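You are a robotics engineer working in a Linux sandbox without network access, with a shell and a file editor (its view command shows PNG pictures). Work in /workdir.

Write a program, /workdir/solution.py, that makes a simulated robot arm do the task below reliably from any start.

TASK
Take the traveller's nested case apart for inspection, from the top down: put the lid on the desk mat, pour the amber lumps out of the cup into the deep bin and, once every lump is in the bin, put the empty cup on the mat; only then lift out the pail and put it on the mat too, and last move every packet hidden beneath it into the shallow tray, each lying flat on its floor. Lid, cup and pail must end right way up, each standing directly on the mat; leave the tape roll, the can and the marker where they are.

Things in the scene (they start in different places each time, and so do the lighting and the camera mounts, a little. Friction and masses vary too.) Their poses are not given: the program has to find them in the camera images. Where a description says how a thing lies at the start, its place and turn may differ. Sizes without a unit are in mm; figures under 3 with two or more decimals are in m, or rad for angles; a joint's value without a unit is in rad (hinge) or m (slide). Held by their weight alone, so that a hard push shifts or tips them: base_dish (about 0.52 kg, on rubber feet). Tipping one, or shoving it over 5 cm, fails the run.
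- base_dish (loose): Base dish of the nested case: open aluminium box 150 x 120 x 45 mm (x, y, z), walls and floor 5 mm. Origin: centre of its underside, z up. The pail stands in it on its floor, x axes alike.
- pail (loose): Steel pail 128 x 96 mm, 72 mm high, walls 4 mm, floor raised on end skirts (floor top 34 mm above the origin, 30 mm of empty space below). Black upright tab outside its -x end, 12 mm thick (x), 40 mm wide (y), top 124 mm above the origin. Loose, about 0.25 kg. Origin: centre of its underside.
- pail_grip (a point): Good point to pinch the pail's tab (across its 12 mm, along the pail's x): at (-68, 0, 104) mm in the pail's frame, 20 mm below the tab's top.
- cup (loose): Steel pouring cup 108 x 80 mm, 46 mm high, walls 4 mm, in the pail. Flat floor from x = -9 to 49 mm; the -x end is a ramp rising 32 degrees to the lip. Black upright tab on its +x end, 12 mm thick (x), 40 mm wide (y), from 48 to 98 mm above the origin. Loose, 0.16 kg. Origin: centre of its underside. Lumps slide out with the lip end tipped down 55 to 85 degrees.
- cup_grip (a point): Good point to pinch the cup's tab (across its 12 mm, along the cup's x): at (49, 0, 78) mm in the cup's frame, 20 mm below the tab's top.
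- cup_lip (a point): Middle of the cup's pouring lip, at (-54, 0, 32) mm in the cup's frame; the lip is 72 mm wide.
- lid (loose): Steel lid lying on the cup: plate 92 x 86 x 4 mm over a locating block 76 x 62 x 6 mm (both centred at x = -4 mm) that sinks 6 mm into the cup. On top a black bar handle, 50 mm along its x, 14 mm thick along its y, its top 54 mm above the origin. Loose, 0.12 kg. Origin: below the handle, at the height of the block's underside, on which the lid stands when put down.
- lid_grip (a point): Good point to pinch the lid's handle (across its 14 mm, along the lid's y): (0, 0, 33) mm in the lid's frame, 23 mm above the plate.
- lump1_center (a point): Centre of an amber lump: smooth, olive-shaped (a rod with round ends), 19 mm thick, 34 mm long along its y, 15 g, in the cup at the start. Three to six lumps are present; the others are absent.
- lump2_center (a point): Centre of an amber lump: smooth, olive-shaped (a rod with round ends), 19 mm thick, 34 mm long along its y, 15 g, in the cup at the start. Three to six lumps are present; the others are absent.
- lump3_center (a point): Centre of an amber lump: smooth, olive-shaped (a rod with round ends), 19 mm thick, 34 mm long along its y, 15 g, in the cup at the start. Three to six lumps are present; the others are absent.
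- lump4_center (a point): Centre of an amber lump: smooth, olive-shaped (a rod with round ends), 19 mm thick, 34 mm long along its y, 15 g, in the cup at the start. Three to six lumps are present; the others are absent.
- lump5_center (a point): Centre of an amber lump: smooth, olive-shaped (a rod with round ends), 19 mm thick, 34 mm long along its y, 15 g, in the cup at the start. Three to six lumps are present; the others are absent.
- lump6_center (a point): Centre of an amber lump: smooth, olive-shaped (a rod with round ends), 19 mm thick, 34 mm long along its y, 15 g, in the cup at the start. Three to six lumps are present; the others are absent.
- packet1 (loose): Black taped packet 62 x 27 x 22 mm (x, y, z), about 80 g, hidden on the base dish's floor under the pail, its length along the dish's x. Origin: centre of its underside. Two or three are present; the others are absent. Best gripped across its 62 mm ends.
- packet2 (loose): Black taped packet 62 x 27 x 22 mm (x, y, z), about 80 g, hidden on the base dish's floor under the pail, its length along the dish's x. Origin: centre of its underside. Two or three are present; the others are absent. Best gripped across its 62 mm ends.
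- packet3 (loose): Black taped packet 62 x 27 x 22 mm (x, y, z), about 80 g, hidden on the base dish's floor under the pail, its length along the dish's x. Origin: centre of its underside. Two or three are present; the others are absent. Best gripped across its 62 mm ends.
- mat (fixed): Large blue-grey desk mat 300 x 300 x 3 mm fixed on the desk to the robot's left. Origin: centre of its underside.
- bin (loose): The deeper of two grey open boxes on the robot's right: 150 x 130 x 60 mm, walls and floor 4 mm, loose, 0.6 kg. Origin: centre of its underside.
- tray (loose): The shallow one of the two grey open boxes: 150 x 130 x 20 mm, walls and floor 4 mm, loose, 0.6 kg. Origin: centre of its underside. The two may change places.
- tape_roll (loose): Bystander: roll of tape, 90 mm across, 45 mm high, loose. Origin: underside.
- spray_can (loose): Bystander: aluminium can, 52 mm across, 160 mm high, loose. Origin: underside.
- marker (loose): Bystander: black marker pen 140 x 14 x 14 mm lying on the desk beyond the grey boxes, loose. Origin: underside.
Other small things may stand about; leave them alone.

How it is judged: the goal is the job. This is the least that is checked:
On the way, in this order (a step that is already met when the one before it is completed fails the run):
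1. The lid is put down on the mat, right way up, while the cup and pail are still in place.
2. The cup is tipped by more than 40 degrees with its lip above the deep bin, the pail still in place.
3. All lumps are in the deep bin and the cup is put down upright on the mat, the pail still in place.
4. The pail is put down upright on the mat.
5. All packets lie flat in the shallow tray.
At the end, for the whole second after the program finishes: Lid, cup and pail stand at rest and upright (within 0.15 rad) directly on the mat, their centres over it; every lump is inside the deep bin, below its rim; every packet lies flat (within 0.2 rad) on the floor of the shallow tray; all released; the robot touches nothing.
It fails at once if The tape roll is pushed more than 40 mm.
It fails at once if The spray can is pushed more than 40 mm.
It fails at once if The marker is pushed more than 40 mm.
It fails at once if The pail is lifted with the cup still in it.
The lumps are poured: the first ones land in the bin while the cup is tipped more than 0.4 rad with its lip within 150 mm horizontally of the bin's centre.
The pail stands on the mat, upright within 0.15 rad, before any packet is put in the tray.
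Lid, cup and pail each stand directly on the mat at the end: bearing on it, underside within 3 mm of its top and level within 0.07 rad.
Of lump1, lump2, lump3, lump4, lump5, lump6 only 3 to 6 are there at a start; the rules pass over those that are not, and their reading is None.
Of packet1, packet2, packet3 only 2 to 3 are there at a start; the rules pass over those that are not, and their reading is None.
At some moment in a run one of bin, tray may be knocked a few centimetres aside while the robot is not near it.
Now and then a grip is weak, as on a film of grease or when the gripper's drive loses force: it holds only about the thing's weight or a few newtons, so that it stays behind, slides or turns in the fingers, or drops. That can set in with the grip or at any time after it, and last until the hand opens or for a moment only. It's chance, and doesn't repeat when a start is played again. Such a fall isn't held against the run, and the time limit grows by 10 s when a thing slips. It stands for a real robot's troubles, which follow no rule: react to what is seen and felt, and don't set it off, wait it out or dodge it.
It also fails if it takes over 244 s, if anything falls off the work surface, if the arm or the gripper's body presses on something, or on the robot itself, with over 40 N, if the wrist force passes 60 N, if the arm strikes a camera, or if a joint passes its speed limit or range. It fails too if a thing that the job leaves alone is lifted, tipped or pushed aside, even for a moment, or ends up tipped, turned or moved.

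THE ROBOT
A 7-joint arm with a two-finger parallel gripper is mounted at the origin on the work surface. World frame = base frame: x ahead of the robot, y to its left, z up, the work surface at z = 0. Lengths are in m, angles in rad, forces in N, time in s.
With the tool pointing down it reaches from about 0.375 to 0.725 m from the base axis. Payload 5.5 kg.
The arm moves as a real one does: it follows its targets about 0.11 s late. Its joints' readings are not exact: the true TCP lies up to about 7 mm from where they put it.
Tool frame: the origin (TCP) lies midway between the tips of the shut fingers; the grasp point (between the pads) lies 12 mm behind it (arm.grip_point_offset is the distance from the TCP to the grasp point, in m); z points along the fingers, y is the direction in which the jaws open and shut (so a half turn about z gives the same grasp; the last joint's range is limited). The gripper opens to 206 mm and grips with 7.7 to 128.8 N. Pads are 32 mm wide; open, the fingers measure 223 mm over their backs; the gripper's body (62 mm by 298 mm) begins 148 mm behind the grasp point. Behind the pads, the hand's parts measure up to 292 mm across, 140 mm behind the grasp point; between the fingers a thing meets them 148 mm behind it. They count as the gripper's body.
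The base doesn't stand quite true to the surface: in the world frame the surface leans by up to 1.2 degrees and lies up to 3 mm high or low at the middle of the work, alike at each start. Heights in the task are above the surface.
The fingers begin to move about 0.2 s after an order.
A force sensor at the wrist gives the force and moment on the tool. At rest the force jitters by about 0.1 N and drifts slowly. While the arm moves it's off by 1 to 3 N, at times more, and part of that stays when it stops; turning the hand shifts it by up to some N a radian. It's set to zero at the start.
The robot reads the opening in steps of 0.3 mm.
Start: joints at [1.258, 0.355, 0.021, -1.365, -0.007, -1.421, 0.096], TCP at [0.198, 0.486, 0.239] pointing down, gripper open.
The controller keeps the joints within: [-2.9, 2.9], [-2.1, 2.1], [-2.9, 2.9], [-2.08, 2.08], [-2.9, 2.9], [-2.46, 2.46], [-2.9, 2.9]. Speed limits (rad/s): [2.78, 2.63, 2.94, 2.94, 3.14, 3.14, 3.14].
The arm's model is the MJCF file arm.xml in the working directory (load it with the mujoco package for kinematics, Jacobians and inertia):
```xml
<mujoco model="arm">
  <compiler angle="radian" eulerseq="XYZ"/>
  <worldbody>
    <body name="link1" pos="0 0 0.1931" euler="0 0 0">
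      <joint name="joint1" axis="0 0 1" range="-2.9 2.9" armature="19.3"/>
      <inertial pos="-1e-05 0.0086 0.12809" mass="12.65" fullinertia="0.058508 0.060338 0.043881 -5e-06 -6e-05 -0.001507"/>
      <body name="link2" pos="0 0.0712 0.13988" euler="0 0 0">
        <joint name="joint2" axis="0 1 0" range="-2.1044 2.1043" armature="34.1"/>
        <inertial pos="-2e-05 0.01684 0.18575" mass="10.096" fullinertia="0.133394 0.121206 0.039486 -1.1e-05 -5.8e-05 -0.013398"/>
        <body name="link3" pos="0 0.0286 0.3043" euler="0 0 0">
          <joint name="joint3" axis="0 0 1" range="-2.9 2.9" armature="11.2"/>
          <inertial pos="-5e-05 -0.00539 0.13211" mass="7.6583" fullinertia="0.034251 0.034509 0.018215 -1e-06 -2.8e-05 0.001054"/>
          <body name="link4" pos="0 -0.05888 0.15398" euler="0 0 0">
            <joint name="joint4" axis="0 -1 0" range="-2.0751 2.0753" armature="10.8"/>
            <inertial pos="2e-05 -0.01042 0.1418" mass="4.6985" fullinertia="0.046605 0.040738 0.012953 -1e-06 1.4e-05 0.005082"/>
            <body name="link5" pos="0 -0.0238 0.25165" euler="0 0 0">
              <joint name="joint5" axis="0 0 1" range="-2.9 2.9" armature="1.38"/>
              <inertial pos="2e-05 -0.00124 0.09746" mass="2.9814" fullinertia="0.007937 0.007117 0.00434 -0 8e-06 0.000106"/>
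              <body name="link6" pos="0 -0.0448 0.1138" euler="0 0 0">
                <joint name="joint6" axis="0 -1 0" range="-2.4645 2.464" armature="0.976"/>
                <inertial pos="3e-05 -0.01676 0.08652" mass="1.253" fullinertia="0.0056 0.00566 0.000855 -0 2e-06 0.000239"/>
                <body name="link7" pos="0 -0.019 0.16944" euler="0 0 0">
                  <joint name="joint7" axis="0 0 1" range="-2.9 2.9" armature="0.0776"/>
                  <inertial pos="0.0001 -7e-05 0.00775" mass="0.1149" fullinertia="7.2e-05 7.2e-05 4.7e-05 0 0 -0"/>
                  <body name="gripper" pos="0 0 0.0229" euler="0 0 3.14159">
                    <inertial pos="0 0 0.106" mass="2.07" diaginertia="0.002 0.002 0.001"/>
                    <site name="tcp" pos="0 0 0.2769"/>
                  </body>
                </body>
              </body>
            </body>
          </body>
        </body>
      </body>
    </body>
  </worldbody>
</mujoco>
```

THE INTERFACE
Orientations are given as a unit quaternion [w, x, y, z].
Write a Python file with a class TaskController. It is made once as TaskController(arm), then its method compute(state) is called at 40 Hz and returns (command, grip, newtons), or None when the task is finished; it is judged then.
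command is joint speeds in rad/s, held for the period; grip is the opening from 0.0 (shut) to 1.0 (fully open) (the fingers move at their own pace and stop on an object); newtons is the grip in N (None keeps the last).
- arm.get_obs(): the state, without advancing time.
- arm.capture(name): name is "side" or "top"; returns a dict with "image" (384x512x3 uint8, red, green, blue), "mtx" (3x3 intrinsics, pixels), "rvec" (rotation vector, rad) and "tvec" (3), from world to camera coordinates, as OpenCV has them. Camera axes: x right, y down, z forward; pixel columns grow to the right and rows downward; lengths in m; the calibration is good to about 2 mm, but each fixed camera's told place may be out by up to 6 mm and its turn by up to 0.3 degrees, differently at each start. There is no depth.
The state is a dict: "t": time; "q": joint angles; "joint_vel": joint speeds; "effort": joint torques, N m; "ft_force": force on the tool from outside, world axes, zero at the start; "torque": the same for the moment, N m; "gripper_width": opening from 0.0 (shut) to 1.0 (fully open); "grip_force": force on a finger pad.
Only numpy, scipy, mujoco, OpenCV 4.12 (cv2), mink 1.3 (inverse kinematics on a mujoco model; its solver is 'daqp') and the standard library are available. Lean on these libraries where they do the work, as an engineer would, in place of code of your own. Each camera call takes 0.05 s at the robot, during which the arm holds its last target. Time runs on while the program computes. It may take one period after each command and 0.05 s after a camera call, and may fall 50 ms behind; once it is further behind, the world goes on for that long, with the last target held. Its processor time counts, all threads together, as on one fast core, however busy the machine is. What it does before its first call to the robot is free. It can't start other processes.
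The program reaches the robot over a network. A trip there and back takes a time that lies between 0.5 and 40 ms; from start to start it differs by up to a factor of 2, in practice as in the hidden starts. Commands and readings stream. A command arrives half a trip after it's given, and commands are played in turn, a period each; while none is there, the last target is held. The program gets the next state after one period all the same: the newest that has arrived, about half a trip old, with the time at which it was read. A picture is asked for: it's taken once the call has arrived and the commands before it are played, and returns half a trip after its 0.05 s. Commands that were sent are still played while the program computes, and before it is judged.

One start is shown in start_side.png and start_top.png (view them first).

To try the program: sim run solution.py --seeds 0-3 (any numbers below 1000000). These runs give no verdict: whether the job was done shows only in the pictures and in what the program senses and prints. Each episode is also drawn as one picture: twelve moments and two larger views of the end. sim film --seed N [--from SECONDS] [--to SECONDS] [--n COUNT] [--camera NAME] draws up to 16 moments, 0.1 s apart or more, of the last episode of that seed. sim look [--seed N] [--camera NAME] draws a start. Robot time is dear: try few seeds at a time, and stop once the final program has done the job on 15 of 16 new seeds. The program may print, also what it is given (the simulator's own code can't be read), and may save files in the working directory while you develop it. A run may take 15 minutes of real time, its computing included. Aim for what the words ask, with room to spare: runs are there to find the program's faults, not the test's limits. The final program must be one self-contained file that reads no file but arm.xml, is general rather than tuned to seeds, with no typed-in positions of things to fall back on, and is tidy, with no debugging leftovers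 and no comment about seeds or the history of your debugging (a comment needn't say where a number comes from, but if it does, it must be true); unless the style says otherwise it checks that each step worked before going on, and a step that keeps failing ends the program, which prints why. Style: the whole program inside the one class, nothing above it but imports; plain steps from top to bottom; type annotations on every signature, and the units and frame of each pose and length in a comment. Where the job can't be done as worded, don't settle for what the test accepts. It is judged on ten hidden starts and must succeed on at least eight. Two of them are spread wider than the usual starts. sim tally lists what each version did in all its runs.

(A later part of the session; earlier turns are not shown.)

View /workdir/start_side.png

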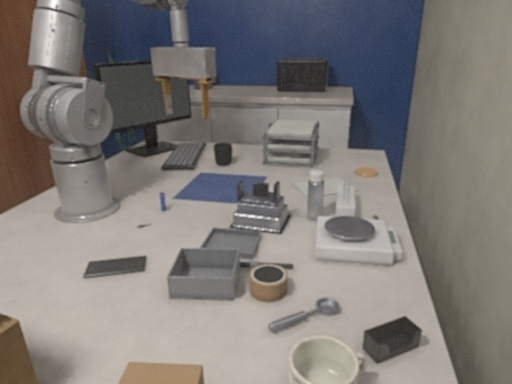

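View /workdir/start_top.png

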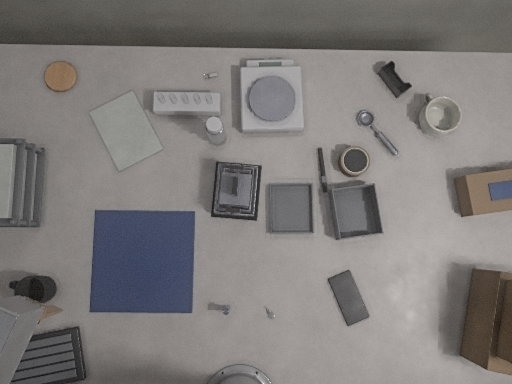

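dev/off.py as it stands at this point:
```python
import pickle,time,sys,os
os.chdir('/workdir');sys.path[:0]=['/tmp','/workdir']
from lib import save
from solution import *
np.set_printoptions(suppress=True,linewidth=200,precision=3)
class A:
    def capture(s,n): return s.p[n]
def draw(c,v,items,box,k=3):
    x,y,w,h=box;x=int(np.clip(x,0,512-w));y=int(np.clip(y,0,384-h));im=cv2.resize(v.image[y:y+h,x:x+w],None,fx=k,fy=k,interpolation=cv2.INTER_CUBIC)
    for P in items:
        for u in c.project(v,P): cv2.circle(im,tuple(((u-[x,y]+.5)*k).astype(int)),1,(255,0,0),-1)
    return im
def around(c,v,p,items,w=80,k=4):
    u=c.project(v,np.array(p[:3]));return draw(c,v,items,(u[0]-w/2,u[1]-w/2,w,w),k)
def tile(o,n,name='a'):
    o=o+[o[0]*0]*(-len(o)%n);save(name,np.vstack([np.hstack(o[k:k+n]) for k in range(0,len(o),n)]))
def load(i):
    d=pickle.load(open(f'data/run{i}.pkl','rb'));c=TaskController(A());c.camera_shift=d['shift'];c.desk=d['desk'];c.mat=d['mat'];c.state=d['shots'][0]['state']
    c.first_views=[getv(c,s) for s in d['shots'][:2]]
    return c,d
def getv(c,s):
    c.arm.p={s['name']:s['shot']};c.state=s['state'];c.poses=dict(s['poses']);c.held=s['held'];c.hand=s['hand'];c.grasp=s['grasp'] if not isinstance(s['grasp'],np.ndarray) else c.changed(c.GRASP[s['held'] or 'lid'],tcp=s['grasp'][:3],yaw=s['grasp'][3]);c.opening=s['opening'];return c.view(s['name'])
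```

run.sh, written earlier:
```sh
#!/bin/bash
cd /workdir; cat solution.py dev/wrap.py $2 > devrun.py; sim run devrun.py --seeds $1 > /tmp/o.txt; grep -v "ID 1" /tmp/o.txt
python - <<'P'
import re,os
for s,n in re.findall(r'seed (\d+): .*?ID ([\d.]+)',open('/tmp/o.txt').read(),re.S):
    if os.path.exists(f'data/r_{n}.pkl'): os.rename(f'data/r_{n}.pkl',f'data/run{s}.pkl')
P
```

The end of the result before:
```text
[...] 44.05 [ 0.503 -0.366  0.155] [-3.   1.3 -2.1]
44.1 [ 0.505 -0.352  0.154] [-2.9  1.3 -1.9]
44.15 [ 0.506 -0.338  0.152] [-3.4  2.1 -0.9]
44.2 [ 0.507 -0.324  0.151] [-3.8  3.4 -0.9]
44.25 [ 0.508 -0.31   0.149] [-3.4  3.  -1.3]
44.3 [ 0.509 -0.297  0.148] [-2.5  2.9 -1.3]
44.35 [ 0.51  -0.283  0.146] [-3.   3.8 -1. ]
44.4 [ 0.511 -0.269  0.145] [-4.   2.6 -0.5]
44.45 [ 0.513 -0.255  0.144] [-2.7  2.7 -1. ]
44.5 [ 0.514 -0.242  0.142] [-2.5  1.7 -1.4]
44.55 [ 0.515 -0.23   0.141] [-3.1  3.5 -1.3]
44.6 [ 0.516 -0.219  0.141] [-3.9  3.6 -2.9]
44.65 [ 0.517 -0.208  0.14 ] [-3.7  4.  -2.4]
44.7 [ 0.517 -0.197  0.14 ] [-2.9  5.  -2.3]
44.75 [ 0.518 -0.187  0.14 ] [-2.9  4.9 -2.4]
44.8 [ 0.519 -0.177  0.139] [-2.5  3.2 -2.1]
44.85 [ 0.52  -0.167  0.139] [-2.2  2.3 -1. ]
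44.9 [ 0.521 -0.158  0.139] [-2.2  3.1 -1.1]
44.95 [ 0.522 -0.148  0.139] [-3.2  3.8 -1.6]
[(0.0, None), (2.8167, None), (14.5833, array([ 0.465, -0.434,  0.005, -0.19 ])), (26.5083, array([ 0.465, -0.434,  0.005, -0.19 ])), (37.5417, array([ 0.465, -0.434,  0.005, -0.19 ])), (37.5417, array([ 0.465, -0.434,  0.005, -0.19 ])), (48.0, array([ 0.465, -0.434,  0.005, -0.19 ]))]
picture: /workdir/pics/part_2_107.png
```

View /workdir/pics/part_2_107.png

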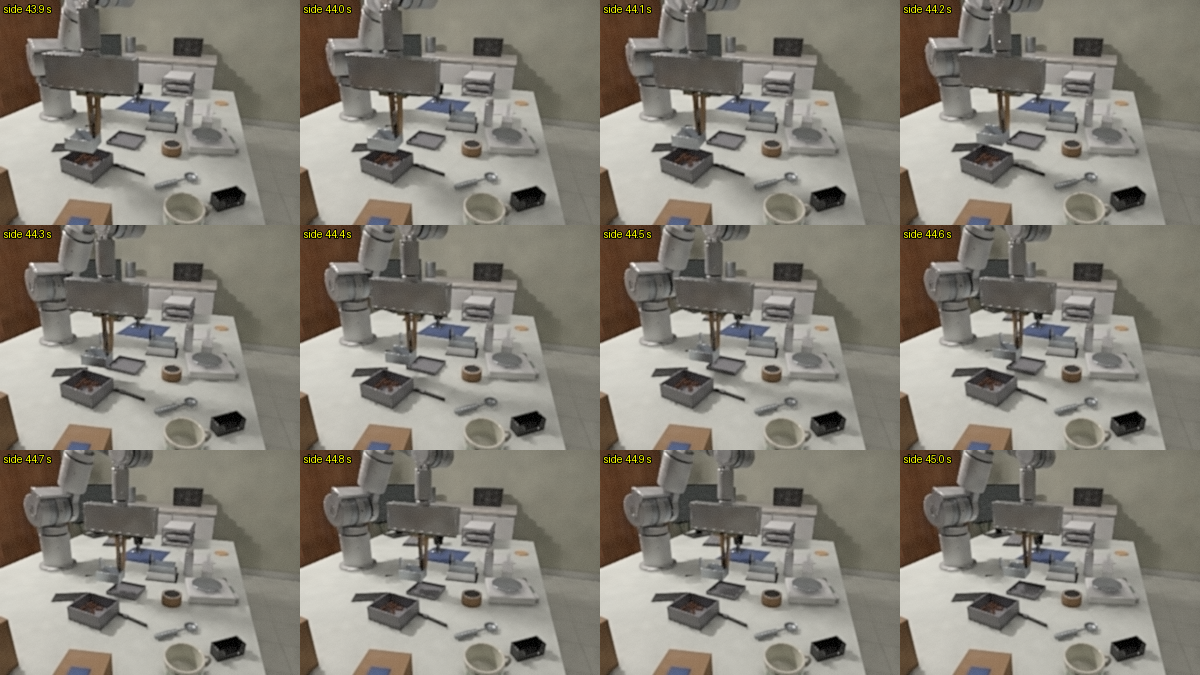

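```bash
cd /workdir; python - <<'P'
import ast,re
s=open('solution.py').read();t=ast.parse(s)
for n in ast.walk(t):
    if isinstance(n,ast.FunctionDef):
        if len(re.findall(r'\b'+n.name+r'\b',s))<2: print('unused',n.name)
        if n.returns is None or any(a.annotation is None for a in n.args.args if a.arg!='self') or (n.args.vararg and n.args.vararg.annotation is None) or (n.args.kwarg and n.args.kwarg.annotation is None): print('ann',n.name)
        if not ast.get_docstring(n): print('doc',n.name)
        st={x.id for x in ast.walk(n) if isinstance(x,ast.Name) and isinstance(x.ctx,ast.Store)}|{a.arg for a in n.args.args};ld={x.id for x in ast.walk(n) if isinstance(x,ast.Name) and isinstance(x.ctx,ast.Load)}
        if st-ld-{'_'}: print('unused var',n.name,st-ld)
print([ (i+1,len(l)) for i,l in enumerate(s.split('\n')) if len(l)>120])
for k in re.findall(r'^    ([A-Z]+) =',s,re.M): print(k,s.count('self.'+k),end='; ')
print(re.findall(r'(?i)seed|debug|todo',s))
P
cp solution.py dev/final_a.py; sim run solution.py --seeds 200-203
```

```text
unused __init__
doc __init__
unused compute
[]
RATE 5; TRIES 6; STROKE 5; CREEP 2; CLEAR 2; CORNERS 2; CONTRAST 1; NEST 10; BODY 12; WALL 5; GRASP 7; []
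seed 200: ran (141.72 s, 4.84 s of it while the program computed)
  peaks (forces smoothed over 0.04 s; joint_speed as a share of its limit): {'wrist_N': 16.28, 'joint_speed': 0.55}
  printed:
      23.0 s  the lid stands on the mat
      55.8 s  the lumps are in the bin and the cup stands on the mat
      72.6 s  the pail stands on the mat
      73.7 s  0 of 2 packets lie in the tray
      92.1 s  1 of 2 packets lie in the tray
     102.6 s  the packet slipped out; looking again
     106.9 s  1 of 2 packets lie in the tray
     117.2 s  the packet slipped out; looking again
     121.6 s  1 of 2 packets lie in the tray
     139.9 s  2 of 2 packets lie in the tray
     139.9 s  done
seed 201: ran (127.62 s, 6.79 s of it while the program computed)
  peaks (forces smoothed over 0.04 s; joint_speed as a share of its limit): {'wrist_N': 20.31, 'joint_speed': 0.53}
  printed:
      11.6 s  the lid slipped out; looking again
      15.0 s  the tray has been knocked 41 mm aside
      37.1 s  the lid stands on the mat
      67.2 s  the lumps are in the bin and the cup stands on the mat
      83.4 s  the pail stands on the mat
      84.6 s  0 of 2 packets lie in the tray
     104.0 s  1 of 2 packets lie in the tray
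     124.7 s  1 of 2 packets lie in the tray
    Stopped at 124.7 s: a packet is nowhere to be seen
seed 202: ran (130.99 s, 6.61 s of it while the program computed)
  peaks (forces smoothed over 0.04 s; joint_speed as a share of its limit): {'wrist_N': 14.97, 'joint_speed': 0.51}
  printed:
      23.8 s  the lid stands on the mat
      34.3 s  the bin has been knocked 56 mm aside
      56.2 s  the lumps are in the bin and the cup stands on the mat
      72.4 s  the pail stands on the mat
      73.6 s  0 of 3 packets lie in the tray
      92.5 s  1 of 3 packets lie in the tray
     110.8 s  2 of 3 packets lie in the tray
     129.2 s  3 of 3 packets lie in the tray
     129.2 s  done
seed 203: ran (129.57 s, 4.99 s of it while the program computed)
  peaks (forces smoothed over 0.04 s; joint_speed as a share of its limit): {'wrist_N': 18.74, 'joint_speed': 0.51}
  printed:
      22.7 s  the tray has been knocked 35 mm aside
      22.7 s  the lid stands on the mat
      55.0 s  the lumps are in the bin and the cup stands on the mat
      71.4 s  the pail stands on the mat
      72.5 s  0 of 2 packets lie in the tray
      83.5 s  the packet slipped out; looking again
      88.5 s  0 of 2 packets lie in the tray
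     108.3 s  1 of 2 packets lie in the tray
     127.9 s  2 of 2 packets lie in the tray
     127.9 s  done
seed 200 drawn, picture: /workdir/pics/film_77_200.png
seed 201 drawn, picture: /workdir/pics/film_77_201.png
seed 202 drawn, picture: /workdir/pics/film_77_202.png
seed 203 drawn, picture: /workdir/pics/film_77_203.png
4 run
```

View /workdir/pics/film_77_201.png

View /workdir/pics/film_77_200.png

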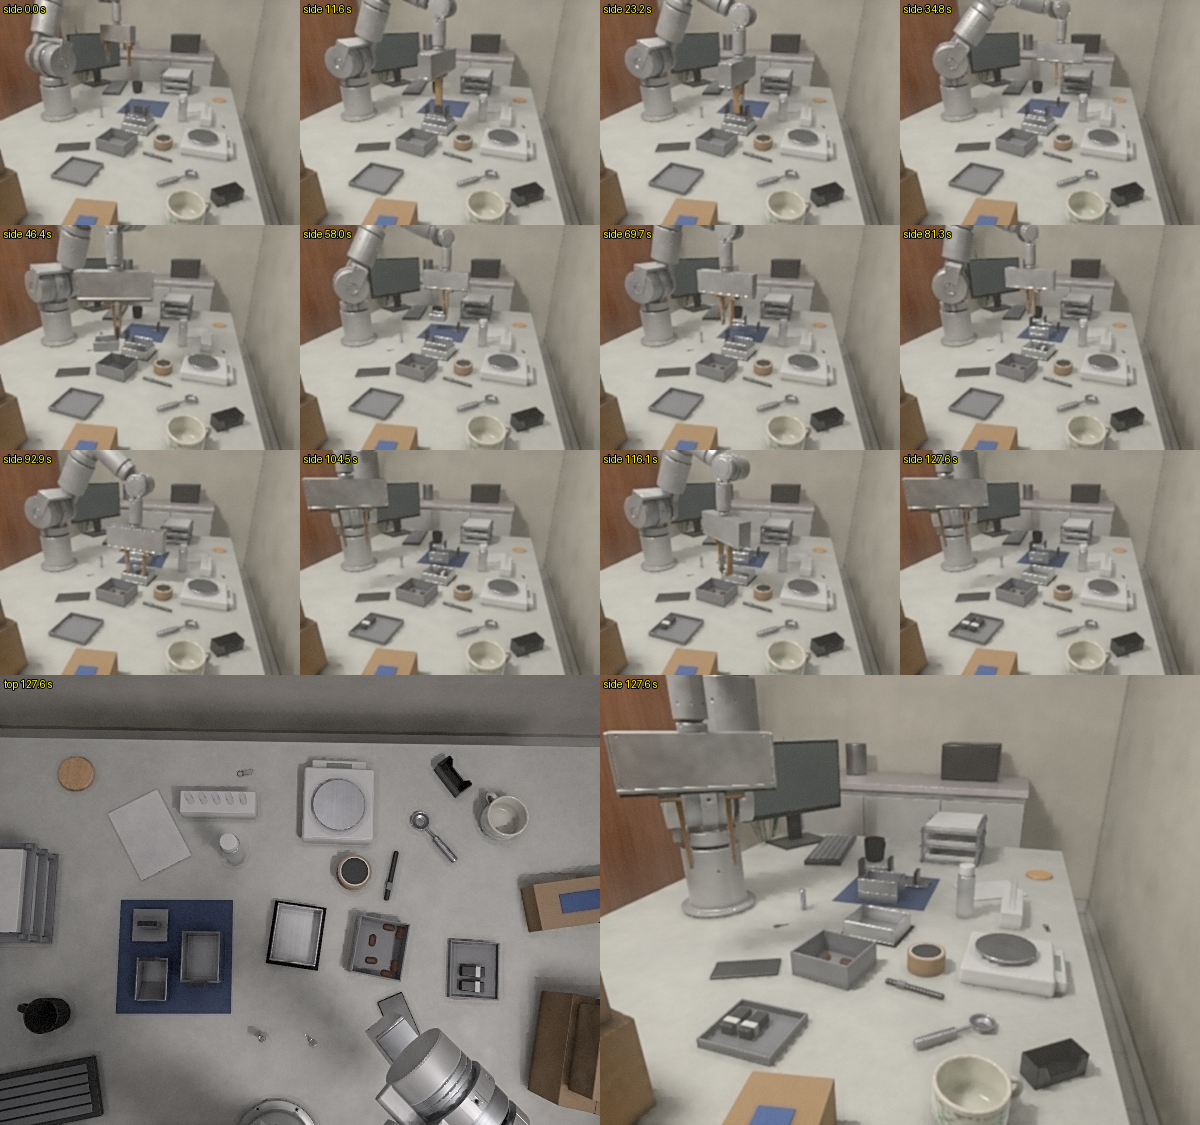

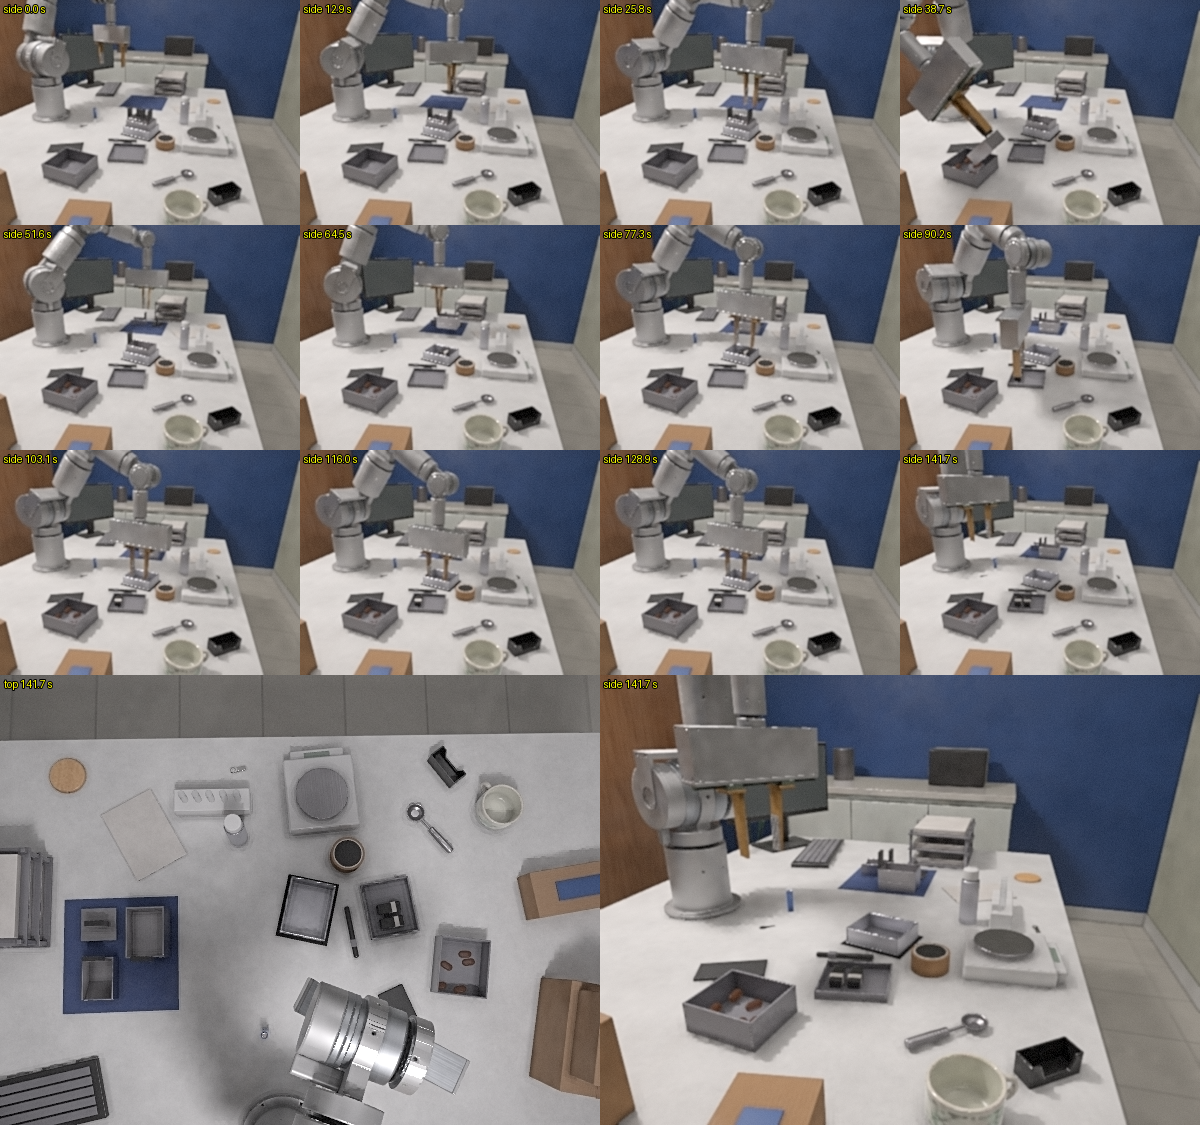

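```bash
cd /workdir; sim film --seed 200 --from 100.5 --to 103.5 --n 8 --camera side;sim film --seed 200 --from 115 --to 118 --n 8 --camera side; sim film --seed 203 --from 81.5 --to 84.5 --n 8 --camera side; dev/run.sh 201; ls -t pics | head -5
```

```text
picture: /workdir/pics/part_3_200.png
picture: /workdir/pics/part_4_200.png
picture: /workdir/pics/part_5_203.png
seed 201: ran (124.32 s, 3.94 s of it while the program computed)
  peaks (forces smoothed over 0.04 s; joint_speed as a share of its limit): {'wrist_N': 19.88, 'joint_speed': 0.53}
  printed:
      10.0 s  the lid slipped out; looking again
      13.5 s  the tray has been knocked 41 mm aside
      34.8 s  the lid stands on the mat
      64.9 s  the lumps are in the bin and the cup stands on the mat
      81.1 s  the pail stands on the mat
      82.2 s  0 of 2 packets lie in the tray
     102.0 s  1 of 2 packets lie in the tray
     122.5 s  2 of 2 packets lie in the tray
     122.5 s  done
seed 201 drawn, picture: /workdir/pics/film_78_201.png
1 run
film_78_201.png
part_5_203.png
part_4_200.png
part_3_200.png
film_77_203.png
```

```bash
cd /workdir; python - <<'P'
import pickle,numpy as np
np.set_printoptions(suppress=True,precision=3,linewidth=200)
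d=pickle.load(open('data/run201.pkl','rb'))
for l in d['log'][::2]:
    if 7.5<l['t']<10.3: print(round(l['t'],2),l['hand'][:4],np.array(l['ft_force']).round(1),round(l['gripper_width']*206,1),round(l['grip_force'],1))
P
python - <<'P'
import cv2,numpy as np
o=[]
for f in ['part_3_200','part_4_200','part_5_203']:
    im=cv2.imread(f'/workdir/pics/{f}.png');h,w=im.shape[0]//2,im.shape[1]//4;print(im.shape)
    o.append(np.hstack([cv2.resize(im[r*h+int(h*.38):r*h+int(h*.7),c*w+int(w*.37):c*w+int(w*.57)],(200,240),interpolation=cv2.INTER_CUBIC) for r in range(2) for c in range(4)]))
cv2.imwrite('/tmp/a.png',np.vstack(o))
P
```

View /tmp/a.png

```text
7.54 [ 0.533 -0.041  0.108 -1.713] [ 1.1 -0.7  0.9] 46.1 0.0
7.59 [ 0.533 -0.041  0.107 -1.713] [ 1.5 -1.   0.3] 46.1 0.0
7.64 [ 0.533 -0.041  0.105 -1.713] [ 2.  -0.8 -0.5] 46.1 0.0
7.69 [ 0.533 -0.041  0.104 -1.713] [ 1.2 -0.6 -0.4] 46.1 0.0
7.74 [ 0.533 -0.041  0.103 -1.713] [ 1.6 -0.6 -0.3] 46.1 0.0
7.79 [ 0.533 -0.041  0.103 -1.713] [ 1.8 -0.8  0.2] 46.1 0.0
7.84 [ 0.533 -0.041  0.102 -1.713] [ 1.2 -0.7 -0.2] 46.1 0.0
7.89 [ 0.533 -0.041  0.102 -1.713] [ 1.3 -0.5 -0.1] 46.1 0.0
7.94 [ 0.533 -0.041  0.101 -1.713] [ 1.5 -0.4  0.1] 46.1 0.0
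7.99 [ 0.533 -0.041  0.101 -1.713] [ 1.5 -0.3  0.3] 46.1 0.0
8.04 [ 0.533 -0.041  0.101 -1.713] [ 1.7 -0.5  0.1] 46.1 0.0
8.09 [ 0.533 -0.041  0.1   -1.713] [ 2.1 -0.7  0.3] 46.1 0.0
8.14 [ 0.533 -0.041  0.1   -1.713] [ 1.8 -0.6  0.2] 46.1 0.0
8.19 [ 0.533 -0.041  0.1   -1.713] [ 1.8 -0.7  0.5] 46.1 0.0
8.24 [ 0.533 -0.041  0.1   -1.713] [ 1.7 -1.   0.6] 46.1 0.0
8.29 [ 0.533 -0.041  0.1   -1.713] [ 1.5 -0.8  0.3] 46.1 0.0
8.34 [ 0.533 -0.041  0.1   -1.713] [ 1.7 -0.8  0.4] 46.1 0.0
8.39 [ 0.533 -0.041  0.1   -1.713] [ 1.6 -0.7  0.5] 46.1 0.0
8.44 [ 0.533 -0.041  0.1   -1.713] [ 1.6 -0.6  0.6] 46.1 0.0
8.49 [ 0.533 -0.041  0.1   -1.713] [ 1.8 -0.7  0.5] 46.1 0.0
8.54 [ 0.533 -0.041  0.1   -1.713] [ 1.8 -0.7  0.6] 46.1 0.0
8.59 [ 0.533 -0.041  0.1   -1.713] [ 1.6 -0.5  0.6] 46.1 0.0
8.64 [ 0.533 -0.041  0.1   -1.713] [ 1.9 -0.7  0.5] 46.1 0.0
8.69 [ 0.533 -0.041  0.1   -1.713] [ 1.6 -0.9  0.7] 46.1 0.0
8.74 [ 0.533 -0.041  0.1   -1.713] [ 1.4 -0.9  0.4] 43.2 0.0
8.79 [ 0.533 -0.041  0.1   -1.713] [ 1.5 -1.   0.4] 33.8 0.0
8.84 [ 0.533 -0.041  0.1   -1.713] [ 1.5 -0.9  0.3] 22.4 0.0
8.89 [ 0.533 -0.041  0.1   -1.713] [ 2.  -1.3  1.9] 13.9 25.0
8.94 [ 0.533 -0.041  0.1   -1.713] [ 1.7 -0.6  1.6] 13.9 24.9
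8.99 [ 0.533 -0.041  0.1   -1.713] [ 1.8 -0.9  1.7] 13.9 24.9
9.04 [ 0.533 -0.041  0.1   -1.713] [ 1.7 -0.8  1.7] 13.9 24.9
9.09 [ 0.533 -0.041  0.1   -1.713] [ 1.6 -0.9  1.2] 14.1 9.3
9.14 [ 0.533 -0.041  0.1   -1.713] [ 1.7 -0.8  0.8] 14.1 6.5
9.19 [ 0.533 -0.041  0.1   -1.713] [ 1.7 -0.9  0.9] 14.1 6.3
9.24 [ 0.533 -0.041  0.1   -1.713] [ 1.7 -0.9  0.7] 14.1 6.2
9.29 [ 0.533 -0.041  0.101 -1.713] [ 1.7 -0.9  0.8] 14.1 6.2
9.34 [ 0.533 -0.041  0.102 -1.713] [ 1.6 -0.8  0.8] 14.1 6.2
9.39 [ 0.533 -0.041  0.103 -1.713] [ 1.8 -0.9  0.8] 14.1 6.2
9.44 [ 0.533 -0.041  0.106 -1.713] [ 1.7 -1.   0.8] 14.1 6.2
9.49 [ 0.533 -0.041  0.109 -1.713] [ 2.7 -0.8  0.4] 14.1 6.2
9.54 [ 0.533 -0.041  0.113 -1.713] [ 2. -1. -1.] 14.1 6.2
9.59 [ 0.533 -0.041  0.117 -1.713] [-0.3 -0.9 -1.9] 14.1 6.2
9.64 [ 0.533 -0.041  0.121 -1.713] [ 0.1 -0.4 -1.9] 14.1 6.2
9.69 [ 0.533 -0.041  0.125 -1.713] [ 0.6 -0.6 -1.9] 14.1 6.2
9.74 [ 0.533 -0.041  0.129 -1.713] [ 0.8 -0.6 -0.5] 14.1 6.2
9.79 [ 0.533 -0.041  0.133 -1.713] [ 0.3 -1.2 -0.2] 14.1 6.2
9.84 [ 0.533 -0.041  0.137 -1.713] [ 1.8 -0.7  0.6] 14.1 6.2
9.89 [ 0.533 -0.041  0.141 -1.713] [ 1.6 -0.7  0.2] 13.9 6.2
9.94 [ 0.533 -0.041  0.145 -1.713] [ 2.1 -1.   0.4] 13.9 6.2
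9.99 [ 0.533 -0.041  0.149 -1.713] [ 2.1 -1.8  1. ] 9.6 0.0
10.04 [ 0.533 -0.041  0.149 -1.713] [ 2.4 -0.9  0.2] 3.5 0.0
10.09 [ 0.533 -0.041  0.149 -1.713] [ 2.1 -0.6  1. ] 1.1 0.0
10.14 [ 0.533 -0.041  0.149 -1.713] [ 2.5 -0.7  1.4] 0.5 0.0
10.19 [ 0.533 -0.041  0.149 -1.713] [ 2.5 -0.8  0.8] 0.5 0.0
10.24 [ 0.533 -0.041  0.149 -1.713] [ 1.3 -0.8 -0.4] 0.8 0.0
10.29 [ 0.533 -0.041  0.149 -1.713] [ 1.5 -0.5  0. ] 7.5 0.0
(900, 1200, 3)
(900, 1200, 3)
(900, 1200, 3)
```

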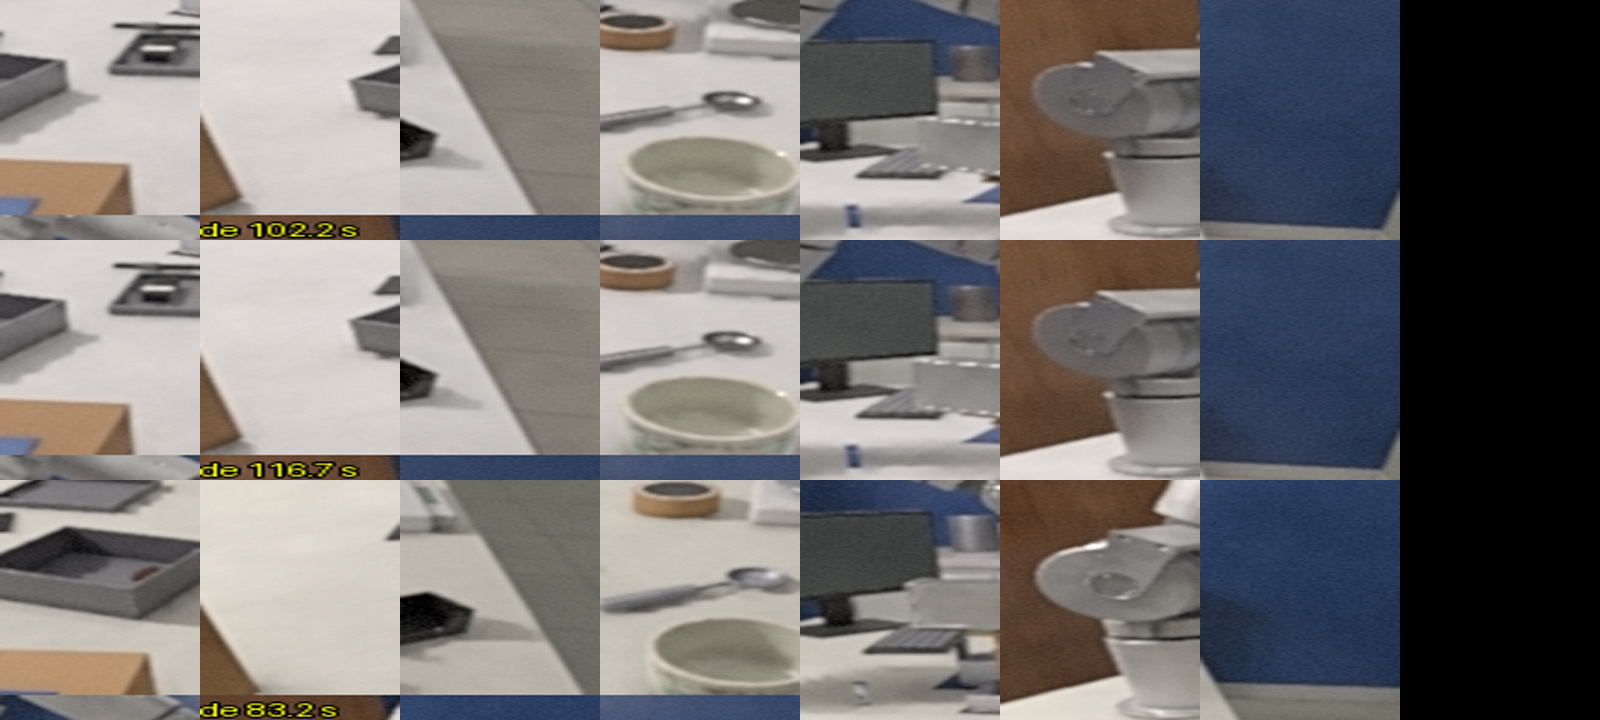

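```bash
cd /workdir; python - <<'P'
import cv2,numpy as np
o=[]
for f in ['part_3_200','part_4_200','part_5_203']:
    im=cv2.imread(f'/workdir/pics/{f}.png');h,w=300,400
    o.append(np.hstack([cv2.resize(im[k//3*h+120:k//3*h+210,k%3*w+150:k%3*w+225],(200,240),interpolation=cv2.INTER_CUBIC) for k in range(8)]))
cv2.imwrite('/tmp/a.png',np.vstack(o))
P
cat > dev/t17.py <<'P'
from off import *
# packet finder margins on every recorded look at the packets
import glob
for i in sys.argv[1:]:
    c,d=load(i)
    for s in d['shots']:
        if s['name']=='top' and s['who']=='look' and all(n in s['poses'] for n in('lid','cup','pail')) and s['poses']['pail'][1]>0.12:
            v=getv(c,s)
            ps=c.find_packets(v,[c.poses['dish'],c.poses['tray']],0.06)
            out=[]
            for p in ps:
                fine=max(c.packet_match(v,(p+[0,0,0,t])[None],np.linspace(-0.03, 0.03, 25), np.linspace(-0.0125, 0.0125, 9))[0] for t in (0,np.pi))
                out.append(round(float(fine),2))
            print(i,round(s['state']['t']),out)
P
python dev/t17.py 201 100 102 104 106 107
```

View /tmp/a.png

```text
201 82 [0.91, 0.89]
201 102 [0.91, 0.82]
201 123 [0.88, 0.82]
100 25 []
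100 56 []
100 57 []
100 73 [0.92, 0.91, 0.9]
100 74 [0.92, 0.9, 0.9]
100 93 [0.92, 0.9, 0.9]
100 113 [0.92, 0.91, 0.88]
100 132 [0.93, 0.92, 0.91]
102 73 [0.92, 0.9, 0.89]
102 74 [0.92, 0.89, 0.89]
102 93 [0.91, 0.89, 0.89]
102 112 [0.91, 0.9, 0.88]
102 130 [0.9, 0.88, 0.88]
104 74 [0.89, 0.88, 0.84]
104 75 [0.89, 0.88, 0.86]
104 93 [0.9, 0.89, 0.84]
104 111 [0.92, 0.91, 0.87]
104 129 [0.93, 0.92, 0.91]
106 73 [0.9, 0.89, 0.89]
106 74 [0.91, 0.91, 0.89]
106 94 [0.91, 0.9, 0.89]
106 114 [0.91, 0.9, 0.9]
106 133 [0.92, 0.91, 0.9]
107 74 [0.92, 0.88]
107 75 [0.92, 0.89]
107 95 [0.91, 0.86]
107 113 [0.9, 0.9]
```

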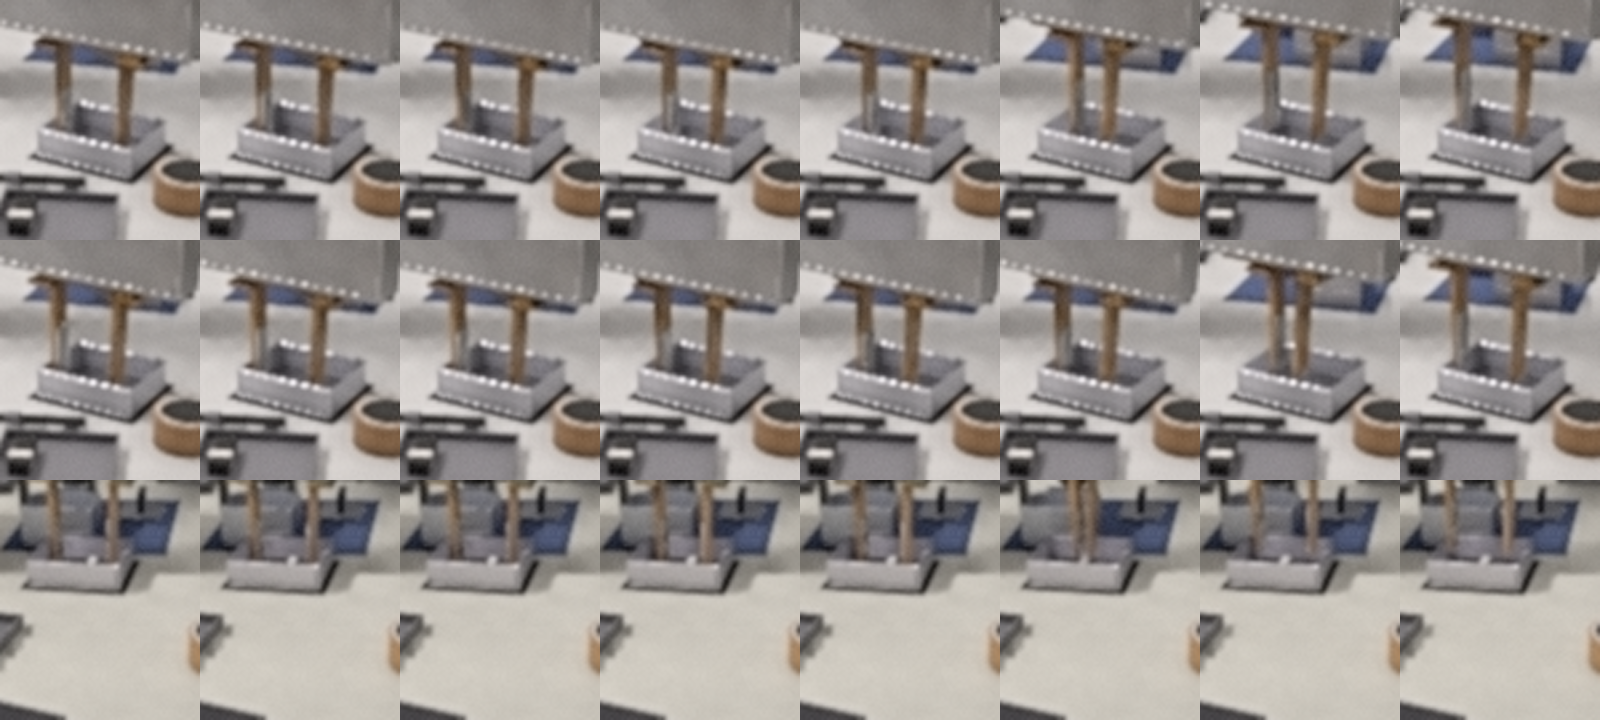

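```bash
cd /workdir; cat > dev/t18.py <<'P'
from off import *
o=[];rows=[]
def cands(c,view,centres,span):
    self=c
    around = self.grid(*[np.arange(-span, span, 0.004)] * 2, [0.005], np.arange(-np.pi, np.pi, np.pi / 12))
    poses = np.vstack([centre + around for centre in centres])
    scores = self.packet_match(view, poses, [-0.026, -0.014, -0.002, 0.013, 0.026], [-0.009, 0, 0.009])
    moves = self.grid(*[np.arange(-2, 3)] * 2, [0], 20 * np.arange(-2, 3))
    found=[]
    for pose in self.peaks(poses[scores > 0.65], scores[scores > 0.65], 30, 0.012):
        co=self.packet_match(view, pose[None], [-0.026, -0.014, -0.002, 0.013, 0.026], [-0.009, 0, 0.009])[0]
        pose = self.raised(pose, self.floor_under(pose))
        for step in (0.002, 0.001, 0.0004):
            near = pose + step * moves
            fine = self.packet_match(view, near, np.linspace(-0.03, 0.03, 25), np.linspace(-0.0125, 0.0125, 9))
            pose = near[fine.argmax()]
        found.append((fine.max(),co,pose))
    keep=[]
    for sc,co,pose in sorted(found,key=lambda f:-f[0]):
        taken = [('packet', k[2]) for k in keep] + [(n, self.poses[n]) for n in ('lid', 'cup', 'pail')]
        if sc>0.55 and all(self.gap(name, other, pose[None, :3])[0] > 0.006 for name, other in taken): keep.append((sc,co,pose))
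    return keep
for i in sys.argv[1:]:
    c,d=load(i)
    for s in d['shots']:
        if s['name']=='top' and s['who']=='look' and all(n in s['poses'] for n in('lid','cup','pail')) and s['poses']['pail'][2]<c.desk+0.02 and np.linalg.norm((s['poses']['pail']-s['poses']['dish'])[:2])>0.05:
            v=getv(c,s)
            k=cands(c,v,[c.poses['dish'],c.poses['tray']],0.06)
            w=cands(c,v,list(np.linspace(c.poses['dish'],c.poses['tray'],3)),0.18)
            print(i,round(s['state']['t']),[(round(float(a),2),round(float(b),2)) for a,b,_ in k[:5]],'wide',[round(float(a),2) for a,b,_ in w[:6]])
            if i=='201':
                for a,b,p in k[:3]:
                    o.append(around(c,v,p+[0,0,.022,0],[c.to_world(p,c.rectangle((62,27),22)[:,:3])],60,5))
tile(o,5)
P
python dev/t18.py 201 100 101 102 103 104 106 107 108 2 3 4 5
```

View /tmp/a.png

```text
201 82 [(0.91, 0.96), (0.89, 0.96)] wide [0.91, 0.89, 0.69, 0.68, 0.66, 0.63]
201 102 [(0.91, 0.96), (0.82, 0.92)] wide [0.91, 0.82, 0.69, 0.68, 0.66, 0.56]
201 123 [(0.88, 0.94), (0.82, 0.91), (0.59, 0.76)] wide [0.88, 0.82, 0.69, 0.69, 0.66, 0.59]
100 73 [(0.92, 0.95), (0.91, 0.95), (0.9, 0.95)] wide [0.92, 0.91, 0.9, 0.76, 0.76]
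100 74 [(0.92, 0.95), (0.9, 0.95), (0.9, 0.94)] wide [0.92, 0.9, 0.9, 0.76, 0.76, 0.71]
100 93 [(0.92, 0.95), (0.9, 0.95), (0.9, 0.94)] wide [0.92, 0.9, 0.9, 0.79, 0.76, 0.65]
100 113 [(0.92, 0.94), (0.91, 0.94), (0.88, 0.95)] wide [0.92, 0.91, 0.88, 0.78, 0.76, 0.71]
100 132 [(0.93, 0.95), (0.92, 0.94), (0.91, 0.94)] wide [0.93, 0.92, 0.91, 0.78, 0.76, 0.72]
101 65 [(0.92, 0.96), (0.92, 0.96), (0.91, 0.96), (0.71, 0.7), (0.66, 0.71)] wide [0.92, 0.92, 0.91, 0.74, 0.71, 0.68]
101 65 [(0.92, 0.96), (0.91, 0.96), (0.91, 0.96), (0.71, 0.71), (0.66, 0.75)] wide [0.92, 0.91, 0.91, 0.74, 0.71, 0.68]
101 81 [(0.92, 0.96), (0.92, 0.96), (0.92, 0.96), (0.71, 0.67), (0.67, 0.72)] wide [0.92, 0.92, 0.92, 0.73, 0.69, 0.66]
101 98 [(0.93, 0.96), (0.93, 0.96), (0.91, 0.95), (0.68, 0.8), (0.65, 0.67)] wide [0.93, 0.93, 0.91, 0.74, 0.69, 0.69]
101 117 [(0.94, 0.96), (0.93, 0.96), (0.91, 0.95), (0.67, 0.73), (0.57, 0.7)] wide [0.94, 0.93, 0.91, 0.73, 0.69, 0.68]
102 73 [(0.92, 0.95), (0.9, 0.94), (0.89, 0.95)] wide [0.92, 0.9, 0.89, 0.73]
102 74 [(0.92, 0.95), (0.89, 0.94), (0.89, 0.95)] wide [0.92, 0.89, 0.89, 0.74, 0.68]
102 93 [(0.91, 0.95), (0.89, 0.94), (0.89, 0.95)] wide [0.91, 0.89, 0.89, 0.73, 0.69]
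102 112 [(0.91, 0.95), (0.9, 0.94), (0.88, 0.94)] wide [0.91, 0.9, 0.88, 0.73, 0.7, 0.6]
102 130 [(0.9, 0.94), (0.88, 0.94), (0.88, 0.94)] wide [0.9, 0.88, 0.88, 0.73, 0.71, 0.62]
103 66 [(0.91, 0.96), (0.91, 0.95), (0.91, 0.96)] wide [0.91, 0.91, 0.91, 0.74, 0.61, 0.58]
103 67 [(0.91, 0.96), (0.91, 0.96), (0.91, 0.96)] wide [0.91, 0.91, 0.91, 0.75, 0.61, 0.58]
103 83 [(0.93, 0.97), (0.92, 0.96)] wide [0.93, 0.92, 0.87, 0.77, 0.64, 0.64]
103 99 [(0.93, 0.96)] wide [0.93, 0.87, 0.76, 0.65, 0.63, 0.62]
103 118 [(0.94, 0.97)] wide [0.94, 0.87, 0.76, 0.65, 0.63, 0.6]
103 139 [(0.94, 0.97), (0.93, 0.97)] wide [0.94, 0.93, 0.78, 0.78, 0.74, 0.64]
104 74 [(0.89, 0.96), (0.88, 0.96), (0.84, 0.96)] wide [0.89, 0.88, 0.86, 0.68, 0.65, 0.57]
104 75 [(0.89, 0.96), (0.88, 0.96), (0.86, 0.96)] wide [0.89, 0.88, 0.86, 0.68, 0.66, 0.57]
104 93 [(0.9, 0.96), (0.89, 0.97), (0.84, 0.97)] wide [0.9, 0.89, 0.84, 0.67, 0.65, 0.59]
104 111 [(0.92, 0.97), (0.91, 0.97), (0.87, 0.97)] wide [0.92, 0.91, 0.87, 0.7, 0.68, 0.65]
104 129 [(0.93, 0.96), (0.92, 0.96), (0.91, 0.96)] wide [0.93, 0.92, 0.91, 0.67, 0.65, 0.63]
106 73 [(0.9, 0.94), (0.89, 0.94), (0.89, 0.95)] wide [0.9, 0.89, 0.89, 0.69, 0.67]
106 74 [(0.91, 0.96), (0.91, 0.94), (0.89, 0.94)] wide [0.91, 0.91, 0.89, 0.69, 0.67]
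106 94 [(0.91, 0.94), (0.9, 0.94), (0.89, 0.94)] wide [0.91, 0.9, 0.89, 0.69, 0.67, 0.59]
106 114 [(0.91, 0.93), (0.9, 0.95), (0.9, 0.96)] wide [0.91, 0.9, 0.9, 0.69, 0.67, 0.6]
106 133 [(0.92, 0.96), (0.91, 0.95), (0.9, 0.96)] wide [0.92, 0.91, 0.9, 0.69, 0.67, 0.62]
107 74 [(0.92, 0.97), (0.88, 0.97)] wide [0.92, 0.88, 0.66]
107 75 [(0.92, 0.97), (0.89, 0.96)] wide [0.92, 0.89, 0.66]
107 95 [(0.91, 0.97), (0.86, 0.96)] wide [0.91, 0.86, 0.7, 0.61]
107 113 [(0.9, 0.96), (0.9, 0.96)] wide [0.9, 0.9, 0.71, 0.62]
108 84 [(0.9, 0.96), (0.86, 0.94), (0.67, 0.74), (0.6, 0.74)] wide [0.9, 0.86, 0.78, 0.71, 0.69, 0.67]
108 85 [(0.9, 0.96), (0.86, 0.94), (0.67, 0.73), (0.6, 0.73)] wide [0.9, 0.86, 0.79, 0.7, 0.69, 0.67]
108 101 [(0.88, 0.97), (0.71, 0.79), (0.64, 0.68), (0.58, 0.66)] wide [0.88, 0.88, 0.78, 0.71, 0.69, 0.64]
108 117 [(0.66, 0.77)] wide [0.91, 0.87, 0.79, 0.7, 0.69, 0.68]
108 139 [(0.92, 0.97)] wide [0.92, 0.9, 0.79, 0.7, 0.7, 0.69]
108 156 [(0.93, 0.97), (0.92, 0.96)] wide [0.93, 0.92, 0.78, 0.71, 0.69, 0.63]
2 69 [(0.92, 0.96), (0.91, 0.96), (0.91, 0.96)] wide [0.92, 0.91, 0.91]
2 70 [(0.92, 0.96), (0.91, 0.97), (0.91, 0.96)] wide [0.92, 0.91, 0.91]
2 89 [(0.93, 0.96), (0.92, 0.97), (0.88, 0.96), (0.77, 0.82)] wide [0.93, 0.92, 0.88, 0.77]
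2 108 [(0.92, 0.97), (0.92, 0.97), (0.89, 0.97)] wide [0.92, 0.92, 0.89]
2 127 [(0.92, 0.97), (0.92, 0.96), (0.91, 0.97)] wide [0.92, 0.92, 0.91]
3 66 [(0.93, 0.97), (0.89, 0.96), (0.63, 0.68), (0.63, 0.67), (0.6, 0.68)] wide [0.93, 0.89, 0.7, 0.67, 0.61, 0.6]
3 67 [(0.93, 0.96), (0.89, 0.96), (0.63, 0.68), (0.62, 0.66), (0.61, 0.69)] wide [0.93, 0.89, 0.7, 0.67, 0.63, 0.61]
3 86 [(0.93, 0.95), (0.92, 0.96), (0.64, 0.78), (0.6, 0.66)] wide [0.93, 0.92, 0.73, 0.71, 0.67, 0.66]
3 106 [(0.93, 0.97), (0.92, 0.95), (0.67, 0.71)] wide [0.93, 0.93, 0.73, 0.7, 0.67, 0.59]
3 114 [(0.93, 0.96), (0.92, 0.94)] wide [0.93, 0.93, 0.73, 0.7, 0.67, 0.59]
4 65 [(0.92, 0.97), (0.91, 0.97), (0.9, 0.96)] wide [0.92, 0.91, 0.9, 0.7, 0.68, 0.62]
4 66 [(0.92, 0.97), (0.91, 0.97), (0.9, 0.96)] wide [0.92, 0.91, 0.9, 0.7, 0.69, 0.62]
4 83 [(0.94, 0.96), (0.9, 0.96), (0.87, 0.96)] wide [0.94, 0.9, 0.87, 0.74, 0.7, 0.69]
4 102 [(0.94, 0.96), (0.92, 0.96), (0.89, 0.97)] wide [0.94, 0.92, 0.89, 0.74, 0.69, 0.69]
4 120 [(0.94, 0.97), (0.93, 0.96), (0.91, 0.96)] wide [0.94, 0.93, 0.91, 0.74, 0.7, 0.61]
5 66 [(0.93, 0.97), (0.92, 0.97), (0.92, 0.96), (0.59, 0.73)] wide [0.93, 0.92, 0.92, 0.77, 0.63]
5 67 [(0.93, 0.97), (0.92, 0.97), (0.92, 0.96), (0.61, 0.74)] wide [0.93, 0.92, 0.92, 0.76, 0.63, 0.61]
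5 87 [(0.93, 0.96), (0.93, 0.97), (0.92, 0.96), (0.64, 0.65), (0.61, 0.77)] wide [0.93, 0.93, 0.92, 0.76, 0.69, 0.63]
5 106 [(0.94, 0.96), (0.93, 0.97), (0.93, 0.97), (0.61, 0.77)] wide [0.94, 0.93, 0.93, 0.76, 0.68, 0.62]
5 125 [(0.93, 0.97), (0.93, 0.96), (0.92, 0.96)] wide [0.93, 0.93, 0.92, 0.76, 0.69]
```

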